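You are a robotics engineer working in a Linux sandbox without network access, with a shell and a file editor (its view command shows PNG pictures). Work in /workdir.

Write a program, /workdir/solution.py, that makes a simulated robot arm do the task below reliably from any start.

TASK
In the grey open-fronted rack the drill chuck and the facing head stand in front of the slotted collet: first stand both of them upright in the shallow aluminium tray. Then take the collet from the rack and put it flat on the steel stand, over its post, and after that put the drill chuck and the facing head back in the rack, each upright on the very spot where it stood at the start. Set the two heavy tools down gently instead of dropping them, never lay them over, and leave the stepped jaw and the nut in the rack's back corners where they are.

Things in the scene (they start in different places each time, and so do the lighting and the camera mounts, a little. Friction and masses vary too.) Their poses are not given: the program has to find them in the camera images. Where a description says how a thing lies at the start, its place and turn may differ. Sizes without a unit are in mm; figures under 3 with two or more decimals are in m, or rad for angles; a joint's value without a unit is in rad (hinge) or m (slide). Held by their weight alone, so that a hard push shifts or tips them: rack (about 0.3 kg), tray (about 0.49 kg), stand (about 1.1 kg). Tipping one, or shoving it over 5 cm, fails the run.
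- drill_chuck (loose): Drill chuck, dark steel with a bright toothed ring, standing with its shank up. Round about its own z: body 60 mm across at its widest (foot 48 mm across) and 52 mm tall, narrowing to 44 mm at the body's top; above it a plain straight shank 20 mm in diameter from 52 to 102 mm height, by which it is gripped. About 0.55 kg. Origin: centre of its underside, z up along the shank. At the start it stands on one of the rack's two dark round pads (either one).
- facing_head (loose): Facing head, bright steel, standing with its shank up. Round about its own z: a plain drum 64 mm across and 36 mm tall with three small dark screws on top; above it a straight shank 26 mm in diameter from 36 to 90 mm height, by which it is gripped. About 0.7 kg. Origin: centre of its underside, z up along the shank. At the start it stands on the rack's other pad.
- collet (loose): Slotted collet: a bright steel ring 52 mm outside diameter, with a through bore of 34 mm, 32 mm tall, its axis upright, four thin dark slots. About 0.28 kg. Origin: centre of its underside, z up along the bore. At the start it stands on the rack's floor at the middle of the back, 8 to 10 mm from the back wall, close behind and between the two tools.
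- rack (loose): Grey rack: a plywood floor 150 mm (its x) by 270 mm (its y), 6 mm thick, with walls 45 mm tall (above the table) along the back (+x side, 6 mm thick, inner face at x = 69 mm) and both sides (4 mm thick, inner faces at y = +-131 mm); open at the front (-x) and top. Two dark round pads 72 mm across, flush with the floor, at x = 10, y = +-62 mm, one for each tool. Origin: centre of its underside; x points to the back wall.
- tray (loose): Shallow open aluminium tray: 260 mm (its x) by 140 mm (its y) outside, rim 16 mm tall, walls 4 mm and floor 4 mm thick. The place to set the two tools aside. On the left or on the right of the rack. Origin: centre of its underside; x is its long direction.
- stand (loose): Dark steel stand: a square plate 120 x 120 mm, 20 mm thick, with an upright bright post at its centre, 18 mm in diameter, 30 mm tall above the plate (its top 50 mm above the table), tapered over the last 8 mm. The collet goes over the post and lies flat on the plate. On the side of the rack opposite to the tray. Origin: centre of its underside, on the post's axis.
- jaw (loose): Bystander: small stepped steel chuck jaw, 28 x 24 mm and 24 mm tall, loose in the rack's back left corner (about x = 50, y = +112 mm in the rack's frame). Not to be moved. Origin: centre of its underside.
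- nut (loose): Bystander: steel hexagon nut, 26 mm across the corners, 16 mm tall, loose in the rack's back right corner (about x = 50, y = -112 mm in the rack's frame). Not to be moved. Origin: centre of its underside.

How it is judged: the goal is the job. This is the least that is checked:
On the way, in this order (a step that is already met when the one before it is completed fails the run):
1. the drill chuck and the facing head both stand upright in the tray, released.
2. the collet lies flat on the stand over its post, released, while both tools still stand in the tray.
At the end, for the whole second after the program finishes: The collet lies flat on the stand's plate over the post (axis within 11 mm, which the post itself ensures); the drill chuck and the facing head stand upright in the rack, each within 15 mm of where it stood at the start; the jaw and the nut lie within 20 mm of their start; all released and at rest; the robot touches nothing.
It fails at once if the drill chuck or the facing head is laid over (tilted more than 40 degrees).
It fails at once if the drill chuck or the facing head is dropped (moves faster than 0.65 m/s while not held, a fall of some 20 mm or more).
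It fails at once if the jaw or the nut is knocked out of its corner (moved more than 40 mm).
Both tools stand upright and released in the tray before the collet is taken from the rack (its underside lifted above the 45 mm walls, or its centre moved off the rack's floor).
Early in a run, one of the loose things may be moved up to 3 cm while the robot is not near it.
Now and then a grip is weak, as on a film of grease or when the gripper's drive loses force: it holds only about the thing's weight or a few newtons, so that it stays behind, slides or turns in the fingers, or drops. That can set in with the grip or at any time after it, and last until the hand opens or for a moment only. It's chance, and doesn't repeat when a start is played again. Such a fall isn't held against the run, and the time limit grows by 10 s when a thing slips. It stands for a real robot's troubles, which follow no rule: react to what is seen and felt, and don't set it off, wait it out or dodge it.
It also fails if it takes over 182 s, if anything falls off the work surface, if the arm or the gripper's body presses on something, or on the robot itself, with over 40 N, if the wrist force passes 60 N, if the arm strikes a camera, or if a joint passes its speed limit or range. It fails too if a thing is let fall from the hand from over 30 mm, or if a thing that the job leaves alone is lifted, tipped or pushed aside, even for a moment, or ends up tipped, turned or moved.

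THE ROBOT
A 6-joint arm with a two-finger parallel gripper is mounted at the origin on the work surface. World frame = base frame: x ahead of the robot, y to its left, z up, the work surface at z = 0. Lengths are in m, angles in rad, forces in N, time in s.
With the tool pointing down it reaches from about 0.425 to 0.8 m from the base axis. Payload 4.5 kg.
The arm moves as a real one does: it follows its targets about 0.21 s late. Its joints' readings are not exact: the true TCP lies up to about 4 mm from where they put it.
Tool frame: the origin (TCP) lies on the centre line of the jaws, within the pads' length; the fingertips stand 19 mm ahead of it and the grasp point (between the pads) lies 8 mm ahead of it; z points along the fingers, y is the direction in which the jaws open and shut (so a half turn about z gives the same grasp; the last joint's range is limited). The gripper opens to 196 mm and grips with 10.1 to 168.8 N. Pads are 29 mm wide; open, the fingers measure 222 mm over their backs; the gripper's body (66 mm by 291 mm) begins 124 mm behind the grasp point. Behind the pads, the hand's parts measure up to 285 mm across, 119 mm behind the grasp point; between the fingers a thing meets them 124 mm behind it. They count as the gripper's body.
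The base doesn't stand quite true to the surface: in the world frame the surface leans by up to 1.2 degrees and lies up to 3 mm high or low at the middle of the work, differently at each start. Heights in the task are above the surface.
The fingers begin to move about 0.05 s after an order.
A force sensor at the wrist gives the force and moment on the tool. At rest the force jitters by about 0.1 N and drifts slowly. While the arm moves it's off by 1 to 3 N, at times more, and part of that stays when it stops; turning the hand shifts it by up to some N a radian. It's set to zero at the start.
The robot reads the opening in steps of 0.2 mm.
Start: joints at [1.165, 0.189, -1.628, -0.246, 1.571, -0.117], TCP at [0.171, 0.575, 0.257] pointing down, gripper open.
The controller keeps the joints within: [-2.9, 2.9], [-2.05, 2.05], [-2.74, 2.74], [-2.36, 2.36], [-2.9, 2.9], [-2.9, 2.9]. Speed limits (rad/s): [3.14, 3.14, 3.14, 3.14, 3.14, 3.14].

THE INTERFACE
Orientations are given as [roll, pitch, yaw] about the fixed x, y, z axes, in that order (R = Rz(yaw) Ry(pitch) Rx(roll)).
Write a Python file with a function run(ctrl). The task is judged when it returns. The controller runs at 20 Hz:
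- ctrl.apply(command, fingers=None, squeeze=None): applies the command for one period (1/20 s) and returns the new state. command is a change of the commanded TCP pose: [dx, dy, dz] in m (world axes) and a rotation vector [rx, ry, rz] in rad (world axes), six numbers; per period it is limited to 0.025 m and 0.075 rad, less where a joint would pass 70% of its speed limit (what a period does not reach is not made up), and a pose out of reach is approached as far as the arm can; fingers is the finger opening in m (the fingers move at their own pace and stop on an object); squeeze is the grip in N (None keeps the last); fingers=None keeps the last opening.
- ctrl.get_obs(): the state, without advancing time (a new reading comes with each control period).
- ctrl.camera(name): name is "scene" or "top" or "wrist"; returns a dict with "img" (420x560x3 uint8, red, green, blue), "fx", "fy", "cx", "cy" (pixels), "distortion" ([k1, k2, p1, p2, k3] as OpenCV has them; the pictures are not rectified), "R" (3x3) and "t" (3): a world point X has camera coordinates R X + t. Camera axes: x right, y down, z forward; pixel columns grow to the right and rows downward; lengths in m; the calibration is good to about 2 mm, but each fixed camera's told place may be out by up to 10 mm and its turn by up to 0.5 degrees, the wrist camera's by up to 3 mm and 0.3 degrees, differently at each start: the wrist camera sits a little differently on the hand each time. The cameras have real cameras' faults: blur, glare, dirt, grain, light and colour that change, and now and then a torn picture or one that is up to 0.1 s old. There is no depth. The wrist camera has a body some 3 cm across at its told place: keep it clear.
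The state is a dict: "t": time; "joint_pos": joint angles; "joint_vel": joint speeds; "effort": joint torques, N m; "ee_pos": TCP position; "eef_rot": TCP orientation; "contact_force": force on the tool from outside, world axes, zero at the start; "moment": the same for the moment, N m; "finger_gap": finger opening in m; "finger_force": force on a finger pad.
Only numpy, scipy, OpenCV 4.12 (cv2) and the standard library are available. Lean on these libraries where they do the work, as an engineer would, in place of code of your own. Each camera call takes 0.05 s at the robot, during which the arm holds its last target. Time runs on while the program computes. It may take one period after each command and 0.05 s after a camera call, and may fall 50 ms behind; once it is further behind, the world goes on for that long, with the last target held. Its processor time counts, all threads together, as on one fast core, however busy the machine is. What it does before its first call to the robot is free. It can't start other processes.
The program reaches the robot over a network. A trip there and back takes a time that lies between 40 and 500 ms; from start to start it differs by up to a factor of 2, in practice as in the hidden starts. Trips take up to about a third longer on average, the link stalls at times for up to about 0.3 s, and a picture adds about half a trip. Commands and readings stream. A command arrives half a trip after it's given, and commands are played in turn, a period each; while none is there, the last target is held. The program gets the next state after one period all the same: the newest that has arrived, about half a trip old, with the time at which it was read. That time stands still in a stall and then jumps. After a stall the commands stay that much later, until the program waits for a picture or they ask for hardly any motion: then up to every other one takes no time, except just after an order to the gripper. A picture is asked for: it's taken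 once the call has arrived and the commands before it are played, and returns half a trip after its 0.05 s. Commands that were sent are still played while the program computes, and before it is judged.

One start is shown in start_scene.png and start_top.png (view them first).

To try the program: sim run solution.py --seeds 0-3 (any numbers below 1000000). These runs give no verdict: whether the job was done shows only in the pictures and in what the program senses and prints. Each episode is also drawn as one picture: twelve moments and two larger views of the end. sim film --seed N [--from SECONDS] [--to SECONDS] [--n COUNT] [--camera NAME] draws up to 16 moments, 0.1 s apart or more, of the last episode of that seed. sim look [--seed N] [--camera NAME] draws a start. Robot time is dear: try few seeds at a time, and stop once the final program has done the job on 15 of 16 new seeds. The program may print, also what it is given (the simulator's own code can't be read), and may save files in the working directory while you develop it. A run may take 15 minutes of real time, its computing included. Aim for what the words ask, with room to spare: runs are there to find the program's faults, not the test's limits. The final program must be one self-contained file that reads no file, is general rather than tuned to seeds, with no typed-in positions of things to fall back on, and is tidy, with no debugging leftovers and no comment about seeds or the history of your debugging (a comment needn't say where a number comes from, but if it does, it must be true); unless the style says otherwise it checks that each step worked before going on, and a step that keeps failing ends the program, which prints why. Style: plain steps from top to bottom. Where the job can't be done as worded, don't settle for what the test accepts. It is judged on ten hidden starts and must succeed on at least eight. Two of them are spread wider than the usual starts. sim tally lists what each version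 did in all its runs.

View /workdir/start_scene.png

View /workdir/start_top.png

```bash
cd /workdir; ls -la; sim --help; sim run --help; sim look --help; sim film --help; nproc; python3 -V
```

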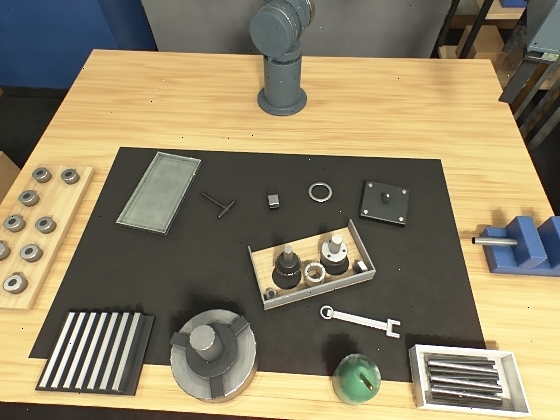

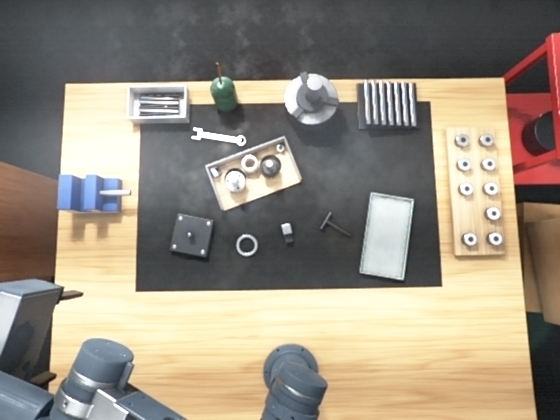

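```text
total 572
drwxr-xr-x  3 agent agent   4096 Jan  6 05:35 .
drwxr-xr-x 23 root  root    4096 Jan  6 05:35 ..
drwxr-xr-x  2 agent agent   4096 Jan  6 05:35 pics
-rw-r--r--  1 agent agent 297462 Jan  1  1970 start_scene.png
-rw-r--r--  1 agent agent 270388 Jan  1  1970 start_top.png
usage: sim [-h] {run,look,film,tally} ...

positional arguments:
  {run,look,film,tally}

options:
  -h, --help            show this help message and exit
usage: sim run [-h] [--seeds SEEDS] [--film] program

positional arguments:
  program

options:
  -h, --help     show this help message and exit
  --seeds SEEDS
  --film
usage: sim look [-h] [--seed SEED] [--camera CAMERA]

options:
  -h, --help       show this help message and exit
  --seed SEED
  --camera CAMERA
usage: sim film [-h] [--seed SEED] [--from START] [--to STOP] [--n N]
                [--camera CAMERA]

options:
  -h, --help       show this help message and exit
  --seed SEED
  --from START
  --to STOP
  --n N
  --camera CAMERA
4
Python 3.13.15
```

```bash
cd /workdir; ls pics; for s in 1 2 3 4; do for c in top scene; do sim look --seed $s --camera $c; done; done; sim look --seed 1 --camera wrist; ls pics; python3 -c "import cv2,scipy,numpy;print(cv2.__version__,scipy.__version__,numpy.__version__)"; pip list 2>/dev/null
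```

```text
picture: /workdir/pics/look_1.png
picture: /workdir/pics/look_2.png
picture: /workdir/pics/look_3.png
picture: /workdir/pics/look_4.png
picture: /workdir/pics/look_5.png
picture: /workdir/pics/look_6.png
picture: /workdir/pics/look_7.png
picture: /workdir/pics/look_8.png
picture: /workdir/pics/look_9.png
look_1.png
look_2.png
look_3.png
look_4.png
look_5.png
look_6.png
look_7.png
look_8.png
look_9.png
4.12.0 1.16.1 2.3.5
```

```bash
cd /workdir; python3 -c "
import cv2,numpy as np
I=[cv2.imread(f'pics/look_{i}.png') for i in range(1,10)]
print([i.shape for i in I])
cv2.imwrite('m.png',np.vstack([np.hstack(I[0:8:2][:2]),np.hstack(I[0:8:2][2:])]))
cv2.imwrite('m2.png',np.vstack([np.hstack(I[1:8:2][:2]),np.hstack(I[1:8:2][2:])]))"
```

View /workdir/m.png

View /workdir/m2.png

View /workdir/pics/look_9.png

```text
[(420, 560, 3), (420, 560, 3), (420, 560, 3), (420, 560, 3), (420, 560, 3), (420, 560, 3), (420, 560, 3), (420, 560, 3), (420, 560, 3)]
```

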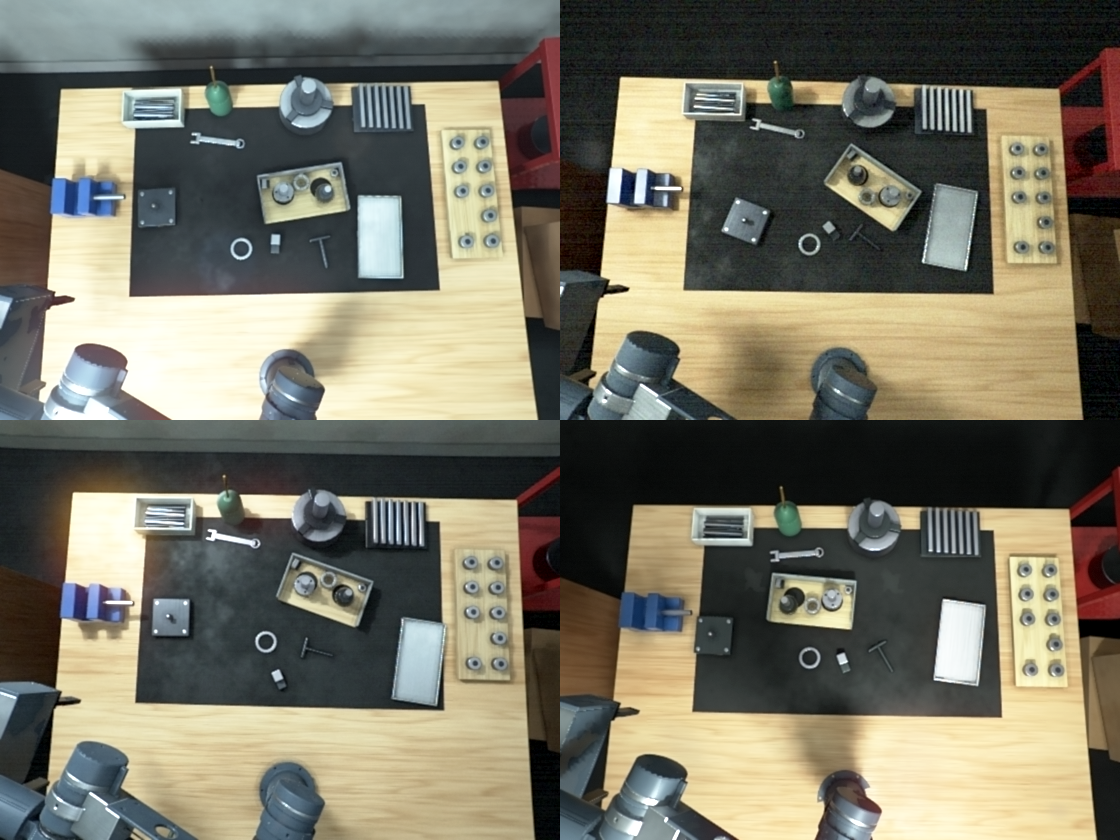

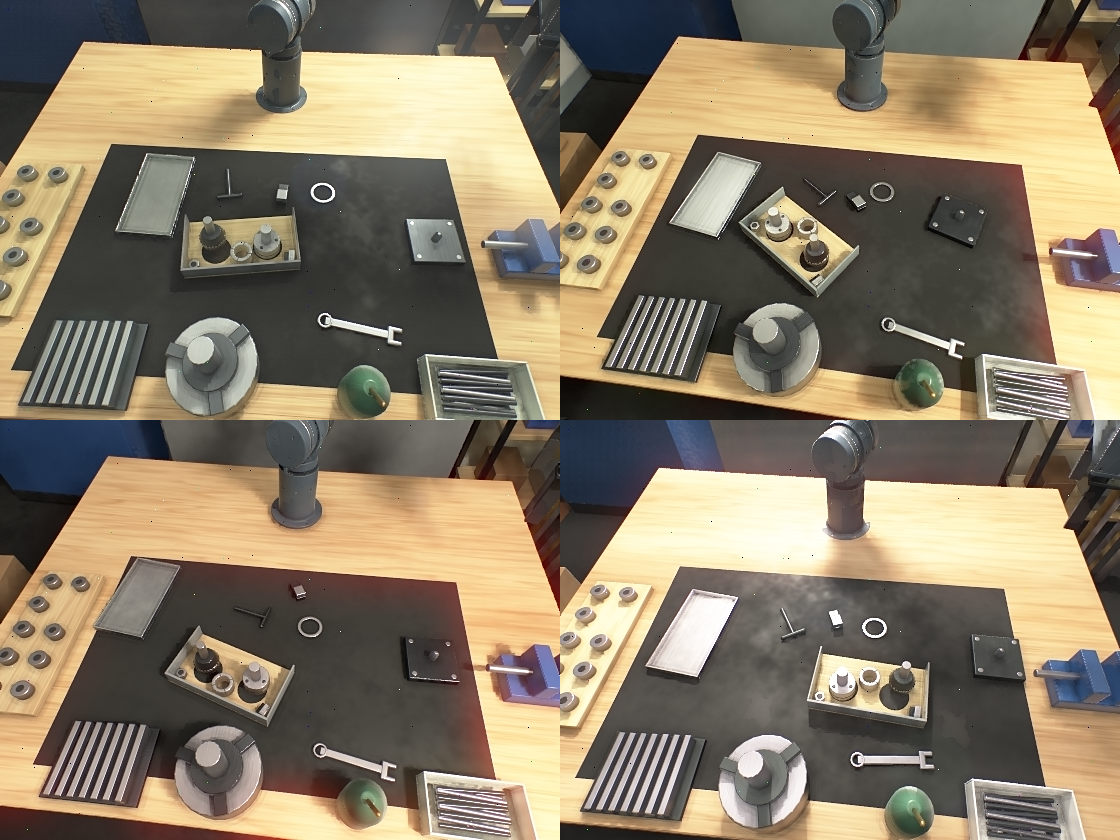

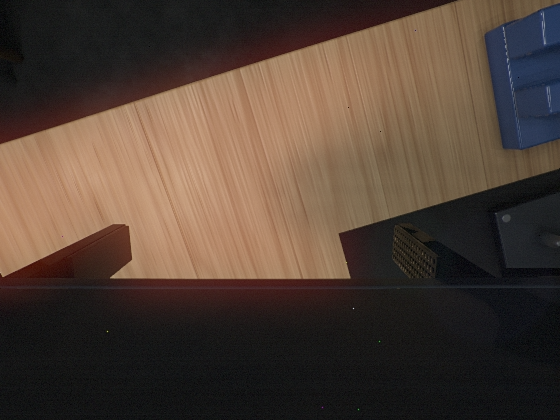

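```bash
cd /workdir; for s in $(seq 5 20); do sim look --seed $s --camera top; done >/dev/null; python3 -c "
import cv2,numpy as np
I=[cv2.imread(f'pics/look_{i}.png')[70:310,100:480] for i in range(10,26)]
I=[cv2.resize(i,None,fx=1.3,fy=1.3,interpolation=cv2.INTER_CUBIC) for i in I]
cv2.imwrite('m.png',np.vstack([np.hstack(I[k*4:k*4+4]) for k in range(4)]))
a=cv2.imread('pics/look_3.png')[130:250,250:380];b=cv2.imread('pics/look_7.png')[130:250,185:315]
c=cv2.imread('pics/look_4.png')[180:300,175:305];d=cv2.imread('pics/look_8.png')[200:320,245:375]
cv2.imwrite('m2.png',cv2.resize(np.vstack([np.hstack([a,b]),np.hstack([c,d])]),None,fx=4,fy=4,interpolation=cv2.INTER_CUBIC))"
```

View /workdir/m.png

View /workdir/m2.png

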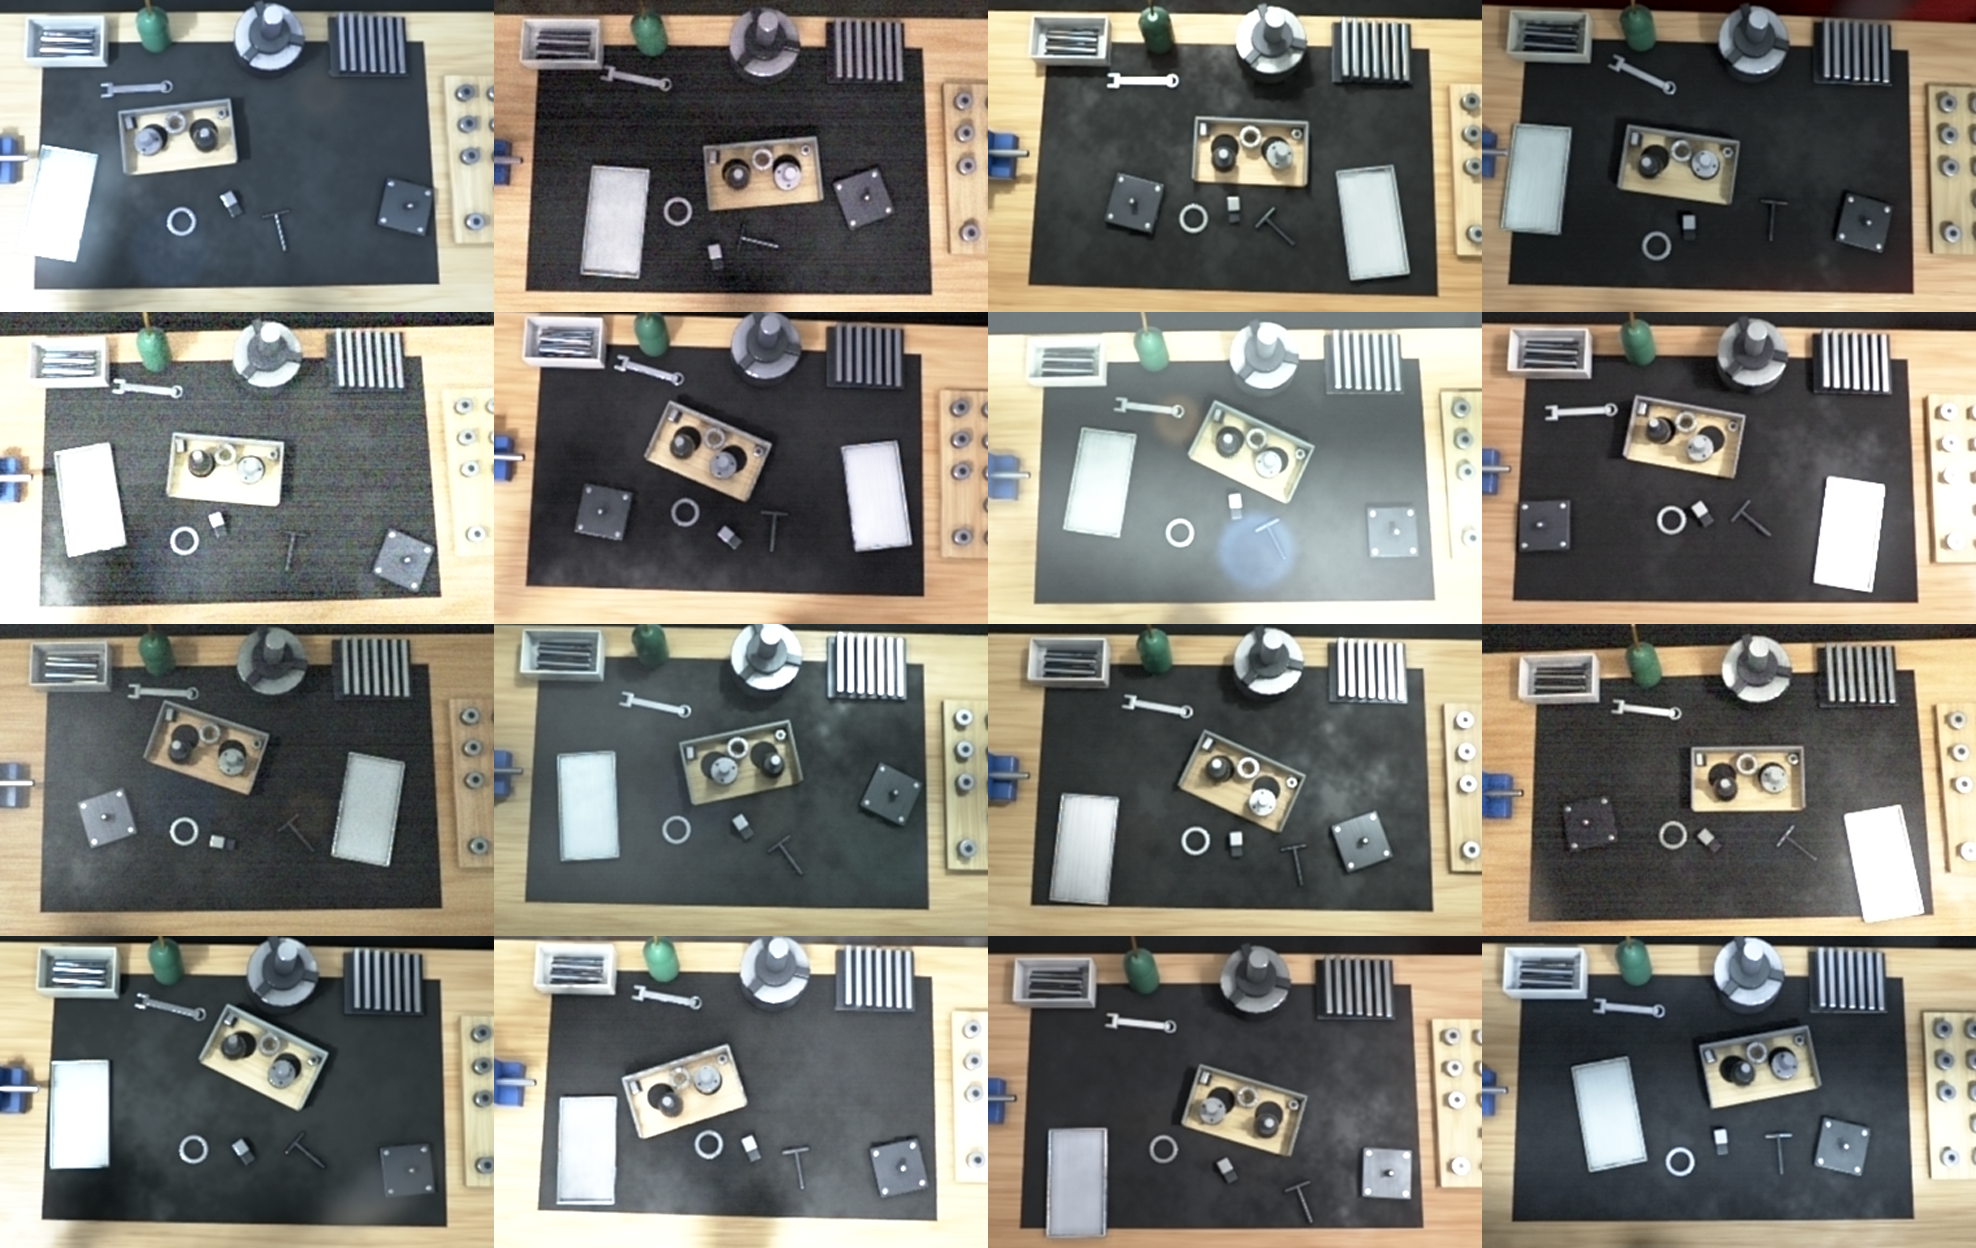

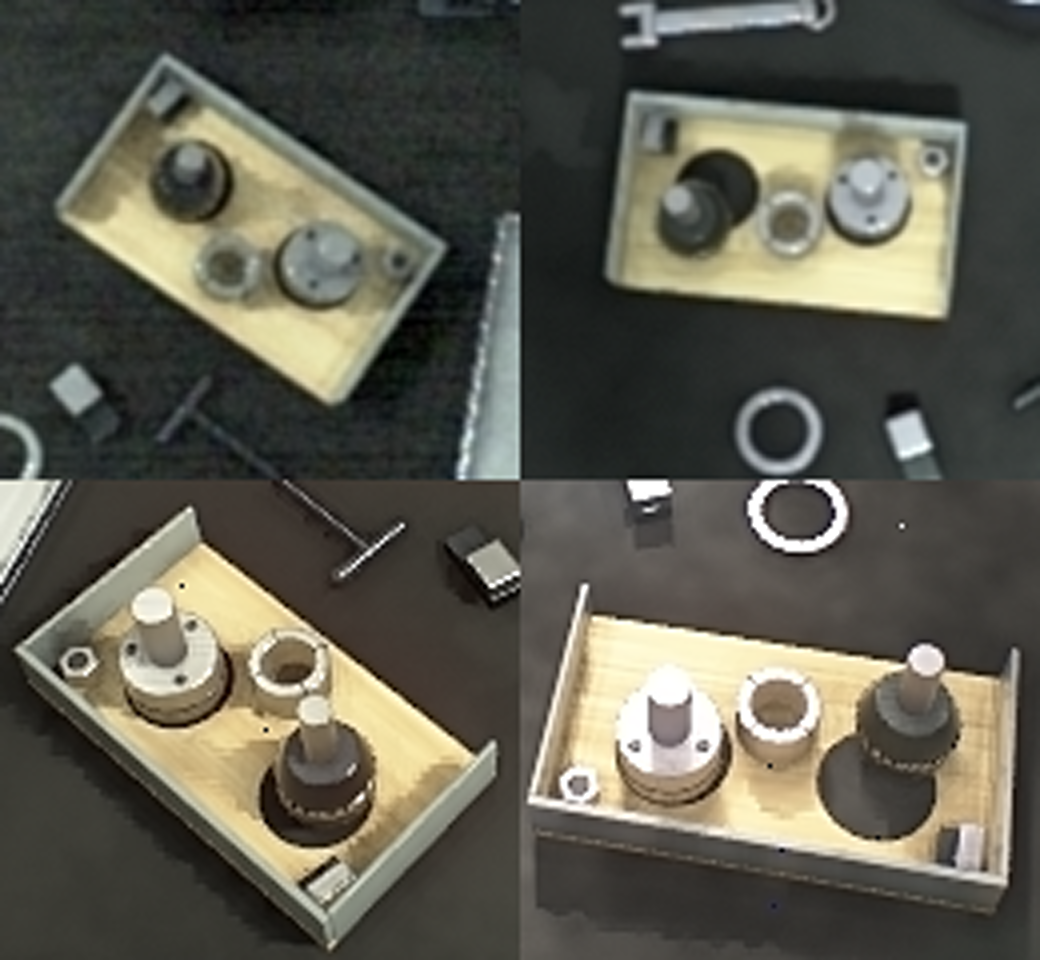

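```bash
mkdir -p /workdir/dev /workdir/data; cd /workdir; cat > dev/probe.py <<'E'
import numpy as np, pickle, time
from scipy.spatial.transform import Rotation as Ro
def run(ctrl):
    np.set_printoptions(precision=4,suppress=True,linewidth=150)
    o=ctrl.get_obs(); print(o)
    D=[];L=[]
    def shot(n):
        c=ctrl.camera(n); o=ctrl.get_obs(); D.append((n,c,o)); return c
    for n in('top','scene','wrist'):
        c=shot(n); print(n,{k:v for k,v in c.items() if k!='img'}, 'pos',-np.array(c['R']).T@c['t'], ctrl.get_obs()['t'])
    R=Ro.from_euler('xyz',o['eef_rot']); p=np.array(o['ee_pos'])
    print('cam in tool',R.inv().apply(-np.array(c['R']).T@c['t']-p), R.as_matrix().T@np.array(c['R']).T)
    def go(q,yaw,T,f=None):
        nonlocal p,R
        R1=Ro.from_euler('xyz',[np.pi,0,yaw]); rv=(R1*R.inv()).as_rotvec(); d=np.array(q)-p
        n=int(T*20); s=np.linspace(0,1,n+1); s=s**3*(10-15*s+6*s*s)
        for ds in np.diff(s):
            p=p+d*ds
            L.append((p,ctrl.apply(np.r_[d*ds,rv*ds],fingers=f)))
        R=R1
        for i in range(14): L.append((p,ctrl.apply(np.zeros(6))))
        o=L[-1][1]; print(o['t'],o['ee_pos'],o['eef_rot'],o['joint_pos'],o['contact_force'],o['finger_gap'],o['finger_force'])
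    y0=o['eef_rot'][2]
    go([.45,.35,.3],y0-.6,2); shot('wrist'); shot('top')
    go([.55,.0,.3],y0-1.28,2); shot('wrist'); shot('top');shot('scene')
    go([.6,.0,.2],y0-1.28,1,0.06); shot('wrist')
    go([.6,.0,.2],y0-1.28,1,0.0); shot('wrist')
    go([.45,-.35,.3],y0-1.9,2,0.196); shot('wrist'); shot('top')
    pickle.dump((D,L),open('data/probe.pkl','wb'))
E
sim run dev/probe.py --seeds 1
```

```text
seed 1: ran (14.23 s)
  peaks (forces smoothed over 0.04 s; joint_speed as a share of its limit): {'wrist_N': 1.36, 'joint_speed': 0.2}
  printed:
    {'t': 0.0, 'joint_pos': array([ 1.165 ,  0.1889, -1.628 , -0.2456,  1.5708, -0.117 ]), 'joint_vel': array([-0.0003, -0.0004, -0.0008, -0.001 ,  0.0023,  0.0018]), 'effort': array([ -0.6134, -42.4317,  31.4582,  -8.261 ,  -0.0509,   0.0118]), 'ee_pos': array([0.1708, 0.575 , 0.2573]), 'eef_rot': array([-3.1415,  0.0005,  1.282 ]), 'contact_force': array([0., 0., 0.]), 'moment': array([0.0065, 0.0044, 0.0025]), 'finger_force': 0.0, 'finger_gap': 0.19655999999999998}
    top {'fx': 374.24333333333334, 'fy': 374.24333333333334, 'cx': 279.5, 'cy': 209.5, 'distortion': array([-0.05,  0.06,  0.  ,  0.  ,  0.  ]), 'R': array([[-0.02  , -0.9998, -0.0047],
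           [-0.9922,  0.0204, -0.123 ],
           [ 0.1231,  0.0022, -0.9924]]), 't': array([0.0339, 0.5054, 1.1383])} pos [0.362  0.0211 1.192 ] 0.1
    scene {'fx': 349.5625, 'fy': 349.5625, 'cx': 280.90000000000003, 'cy': 217.375, 'distortion': array([0.0338, 0.    , 0.    , 0.    , 0.    ]), 'R': array([[-0.0589,  0.9982,  0.0078],
           [ 0.8353,  0.0535, -0.5472],
           [-0.5466, -0.0257, -0.837 ]]), 't': array([ 0.0005, -0.4072,  1.1677])} pos [0.9785 0.0514 0.7546] 0.2167
    wrist {'fx': 342.44, 'fy': 342.04625000000004, 'cx': 282.32625, 'cy': 209.6225, 'distortion': array([-0.0546,  0.0603,  0.0001,  0.0009, -0.0196]), 'R': array([[ 0.9584, -0.2854,  0.001 ],
           [-0.2793, -0.9372,  0.2087],
           [-0.0587, -0.2003, -0.978 ]]), 't': array([-0.0145,  0.5593,  0.6127])} pos [0.2061 0.6428 0.4825] 0.3333
    cam in tool [ 0.0749  0.0145 -0.2252] [[-0.0007 -0.9781 -0.2083]
     [ 1.     -0.0009  0.0009]
     [-0.0011 -0.2083  0.9781]]
    3.025 [0.45   0.3502 0.3001] [ 3.1415 -0.0005  0.6821] [ 0.5381  0.0885 -1.6059 -0.124   1.5708 -0.144 ] [-0.4737  0.0826 -0.0846] 0.19655999999999998 0.0
    5.975 [0.5501 0.0002 0.3002] [ 3.1415 -0.0007  0.0021] [-0.1274  0.0344 -1.6639 -0.1282  1.5708 -0.1295] [-1.0215  0.2308  0.091 ] 0.19655999999999998 0.0
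    8.0167 [0.6001 0.0001 0.2003] [ 3.1415 -0.0007  0.002 ] [-0.1169  0.2396 -1.7593 -0.4289  1.5708 -0.1188] [-0.5364  0.0491  0.436 ] 0.059904 0.0
    9.85 [0.6    0.0001 0.2001] [ 3.1415 -0.0005  0.002 ] [-0.1168  0.2398 -1.7594 -0.4289  1.5708 -0.1188] [-0.6763  0.0903  0.4042] 0.000468 0.0
    12.675 [ 0.4501 -0.3498  0.3001] [ 3.1415 -0.0004 -0.6179] [-0.784   0.0881 -1.6063 -0.1241  1.5708 -0.166 ] [-0.7972  0.6625  0.3618] 0.196092 0.0
seed 1 drawn, picture: /workdir/pics/film_1_1.png
1 run
```

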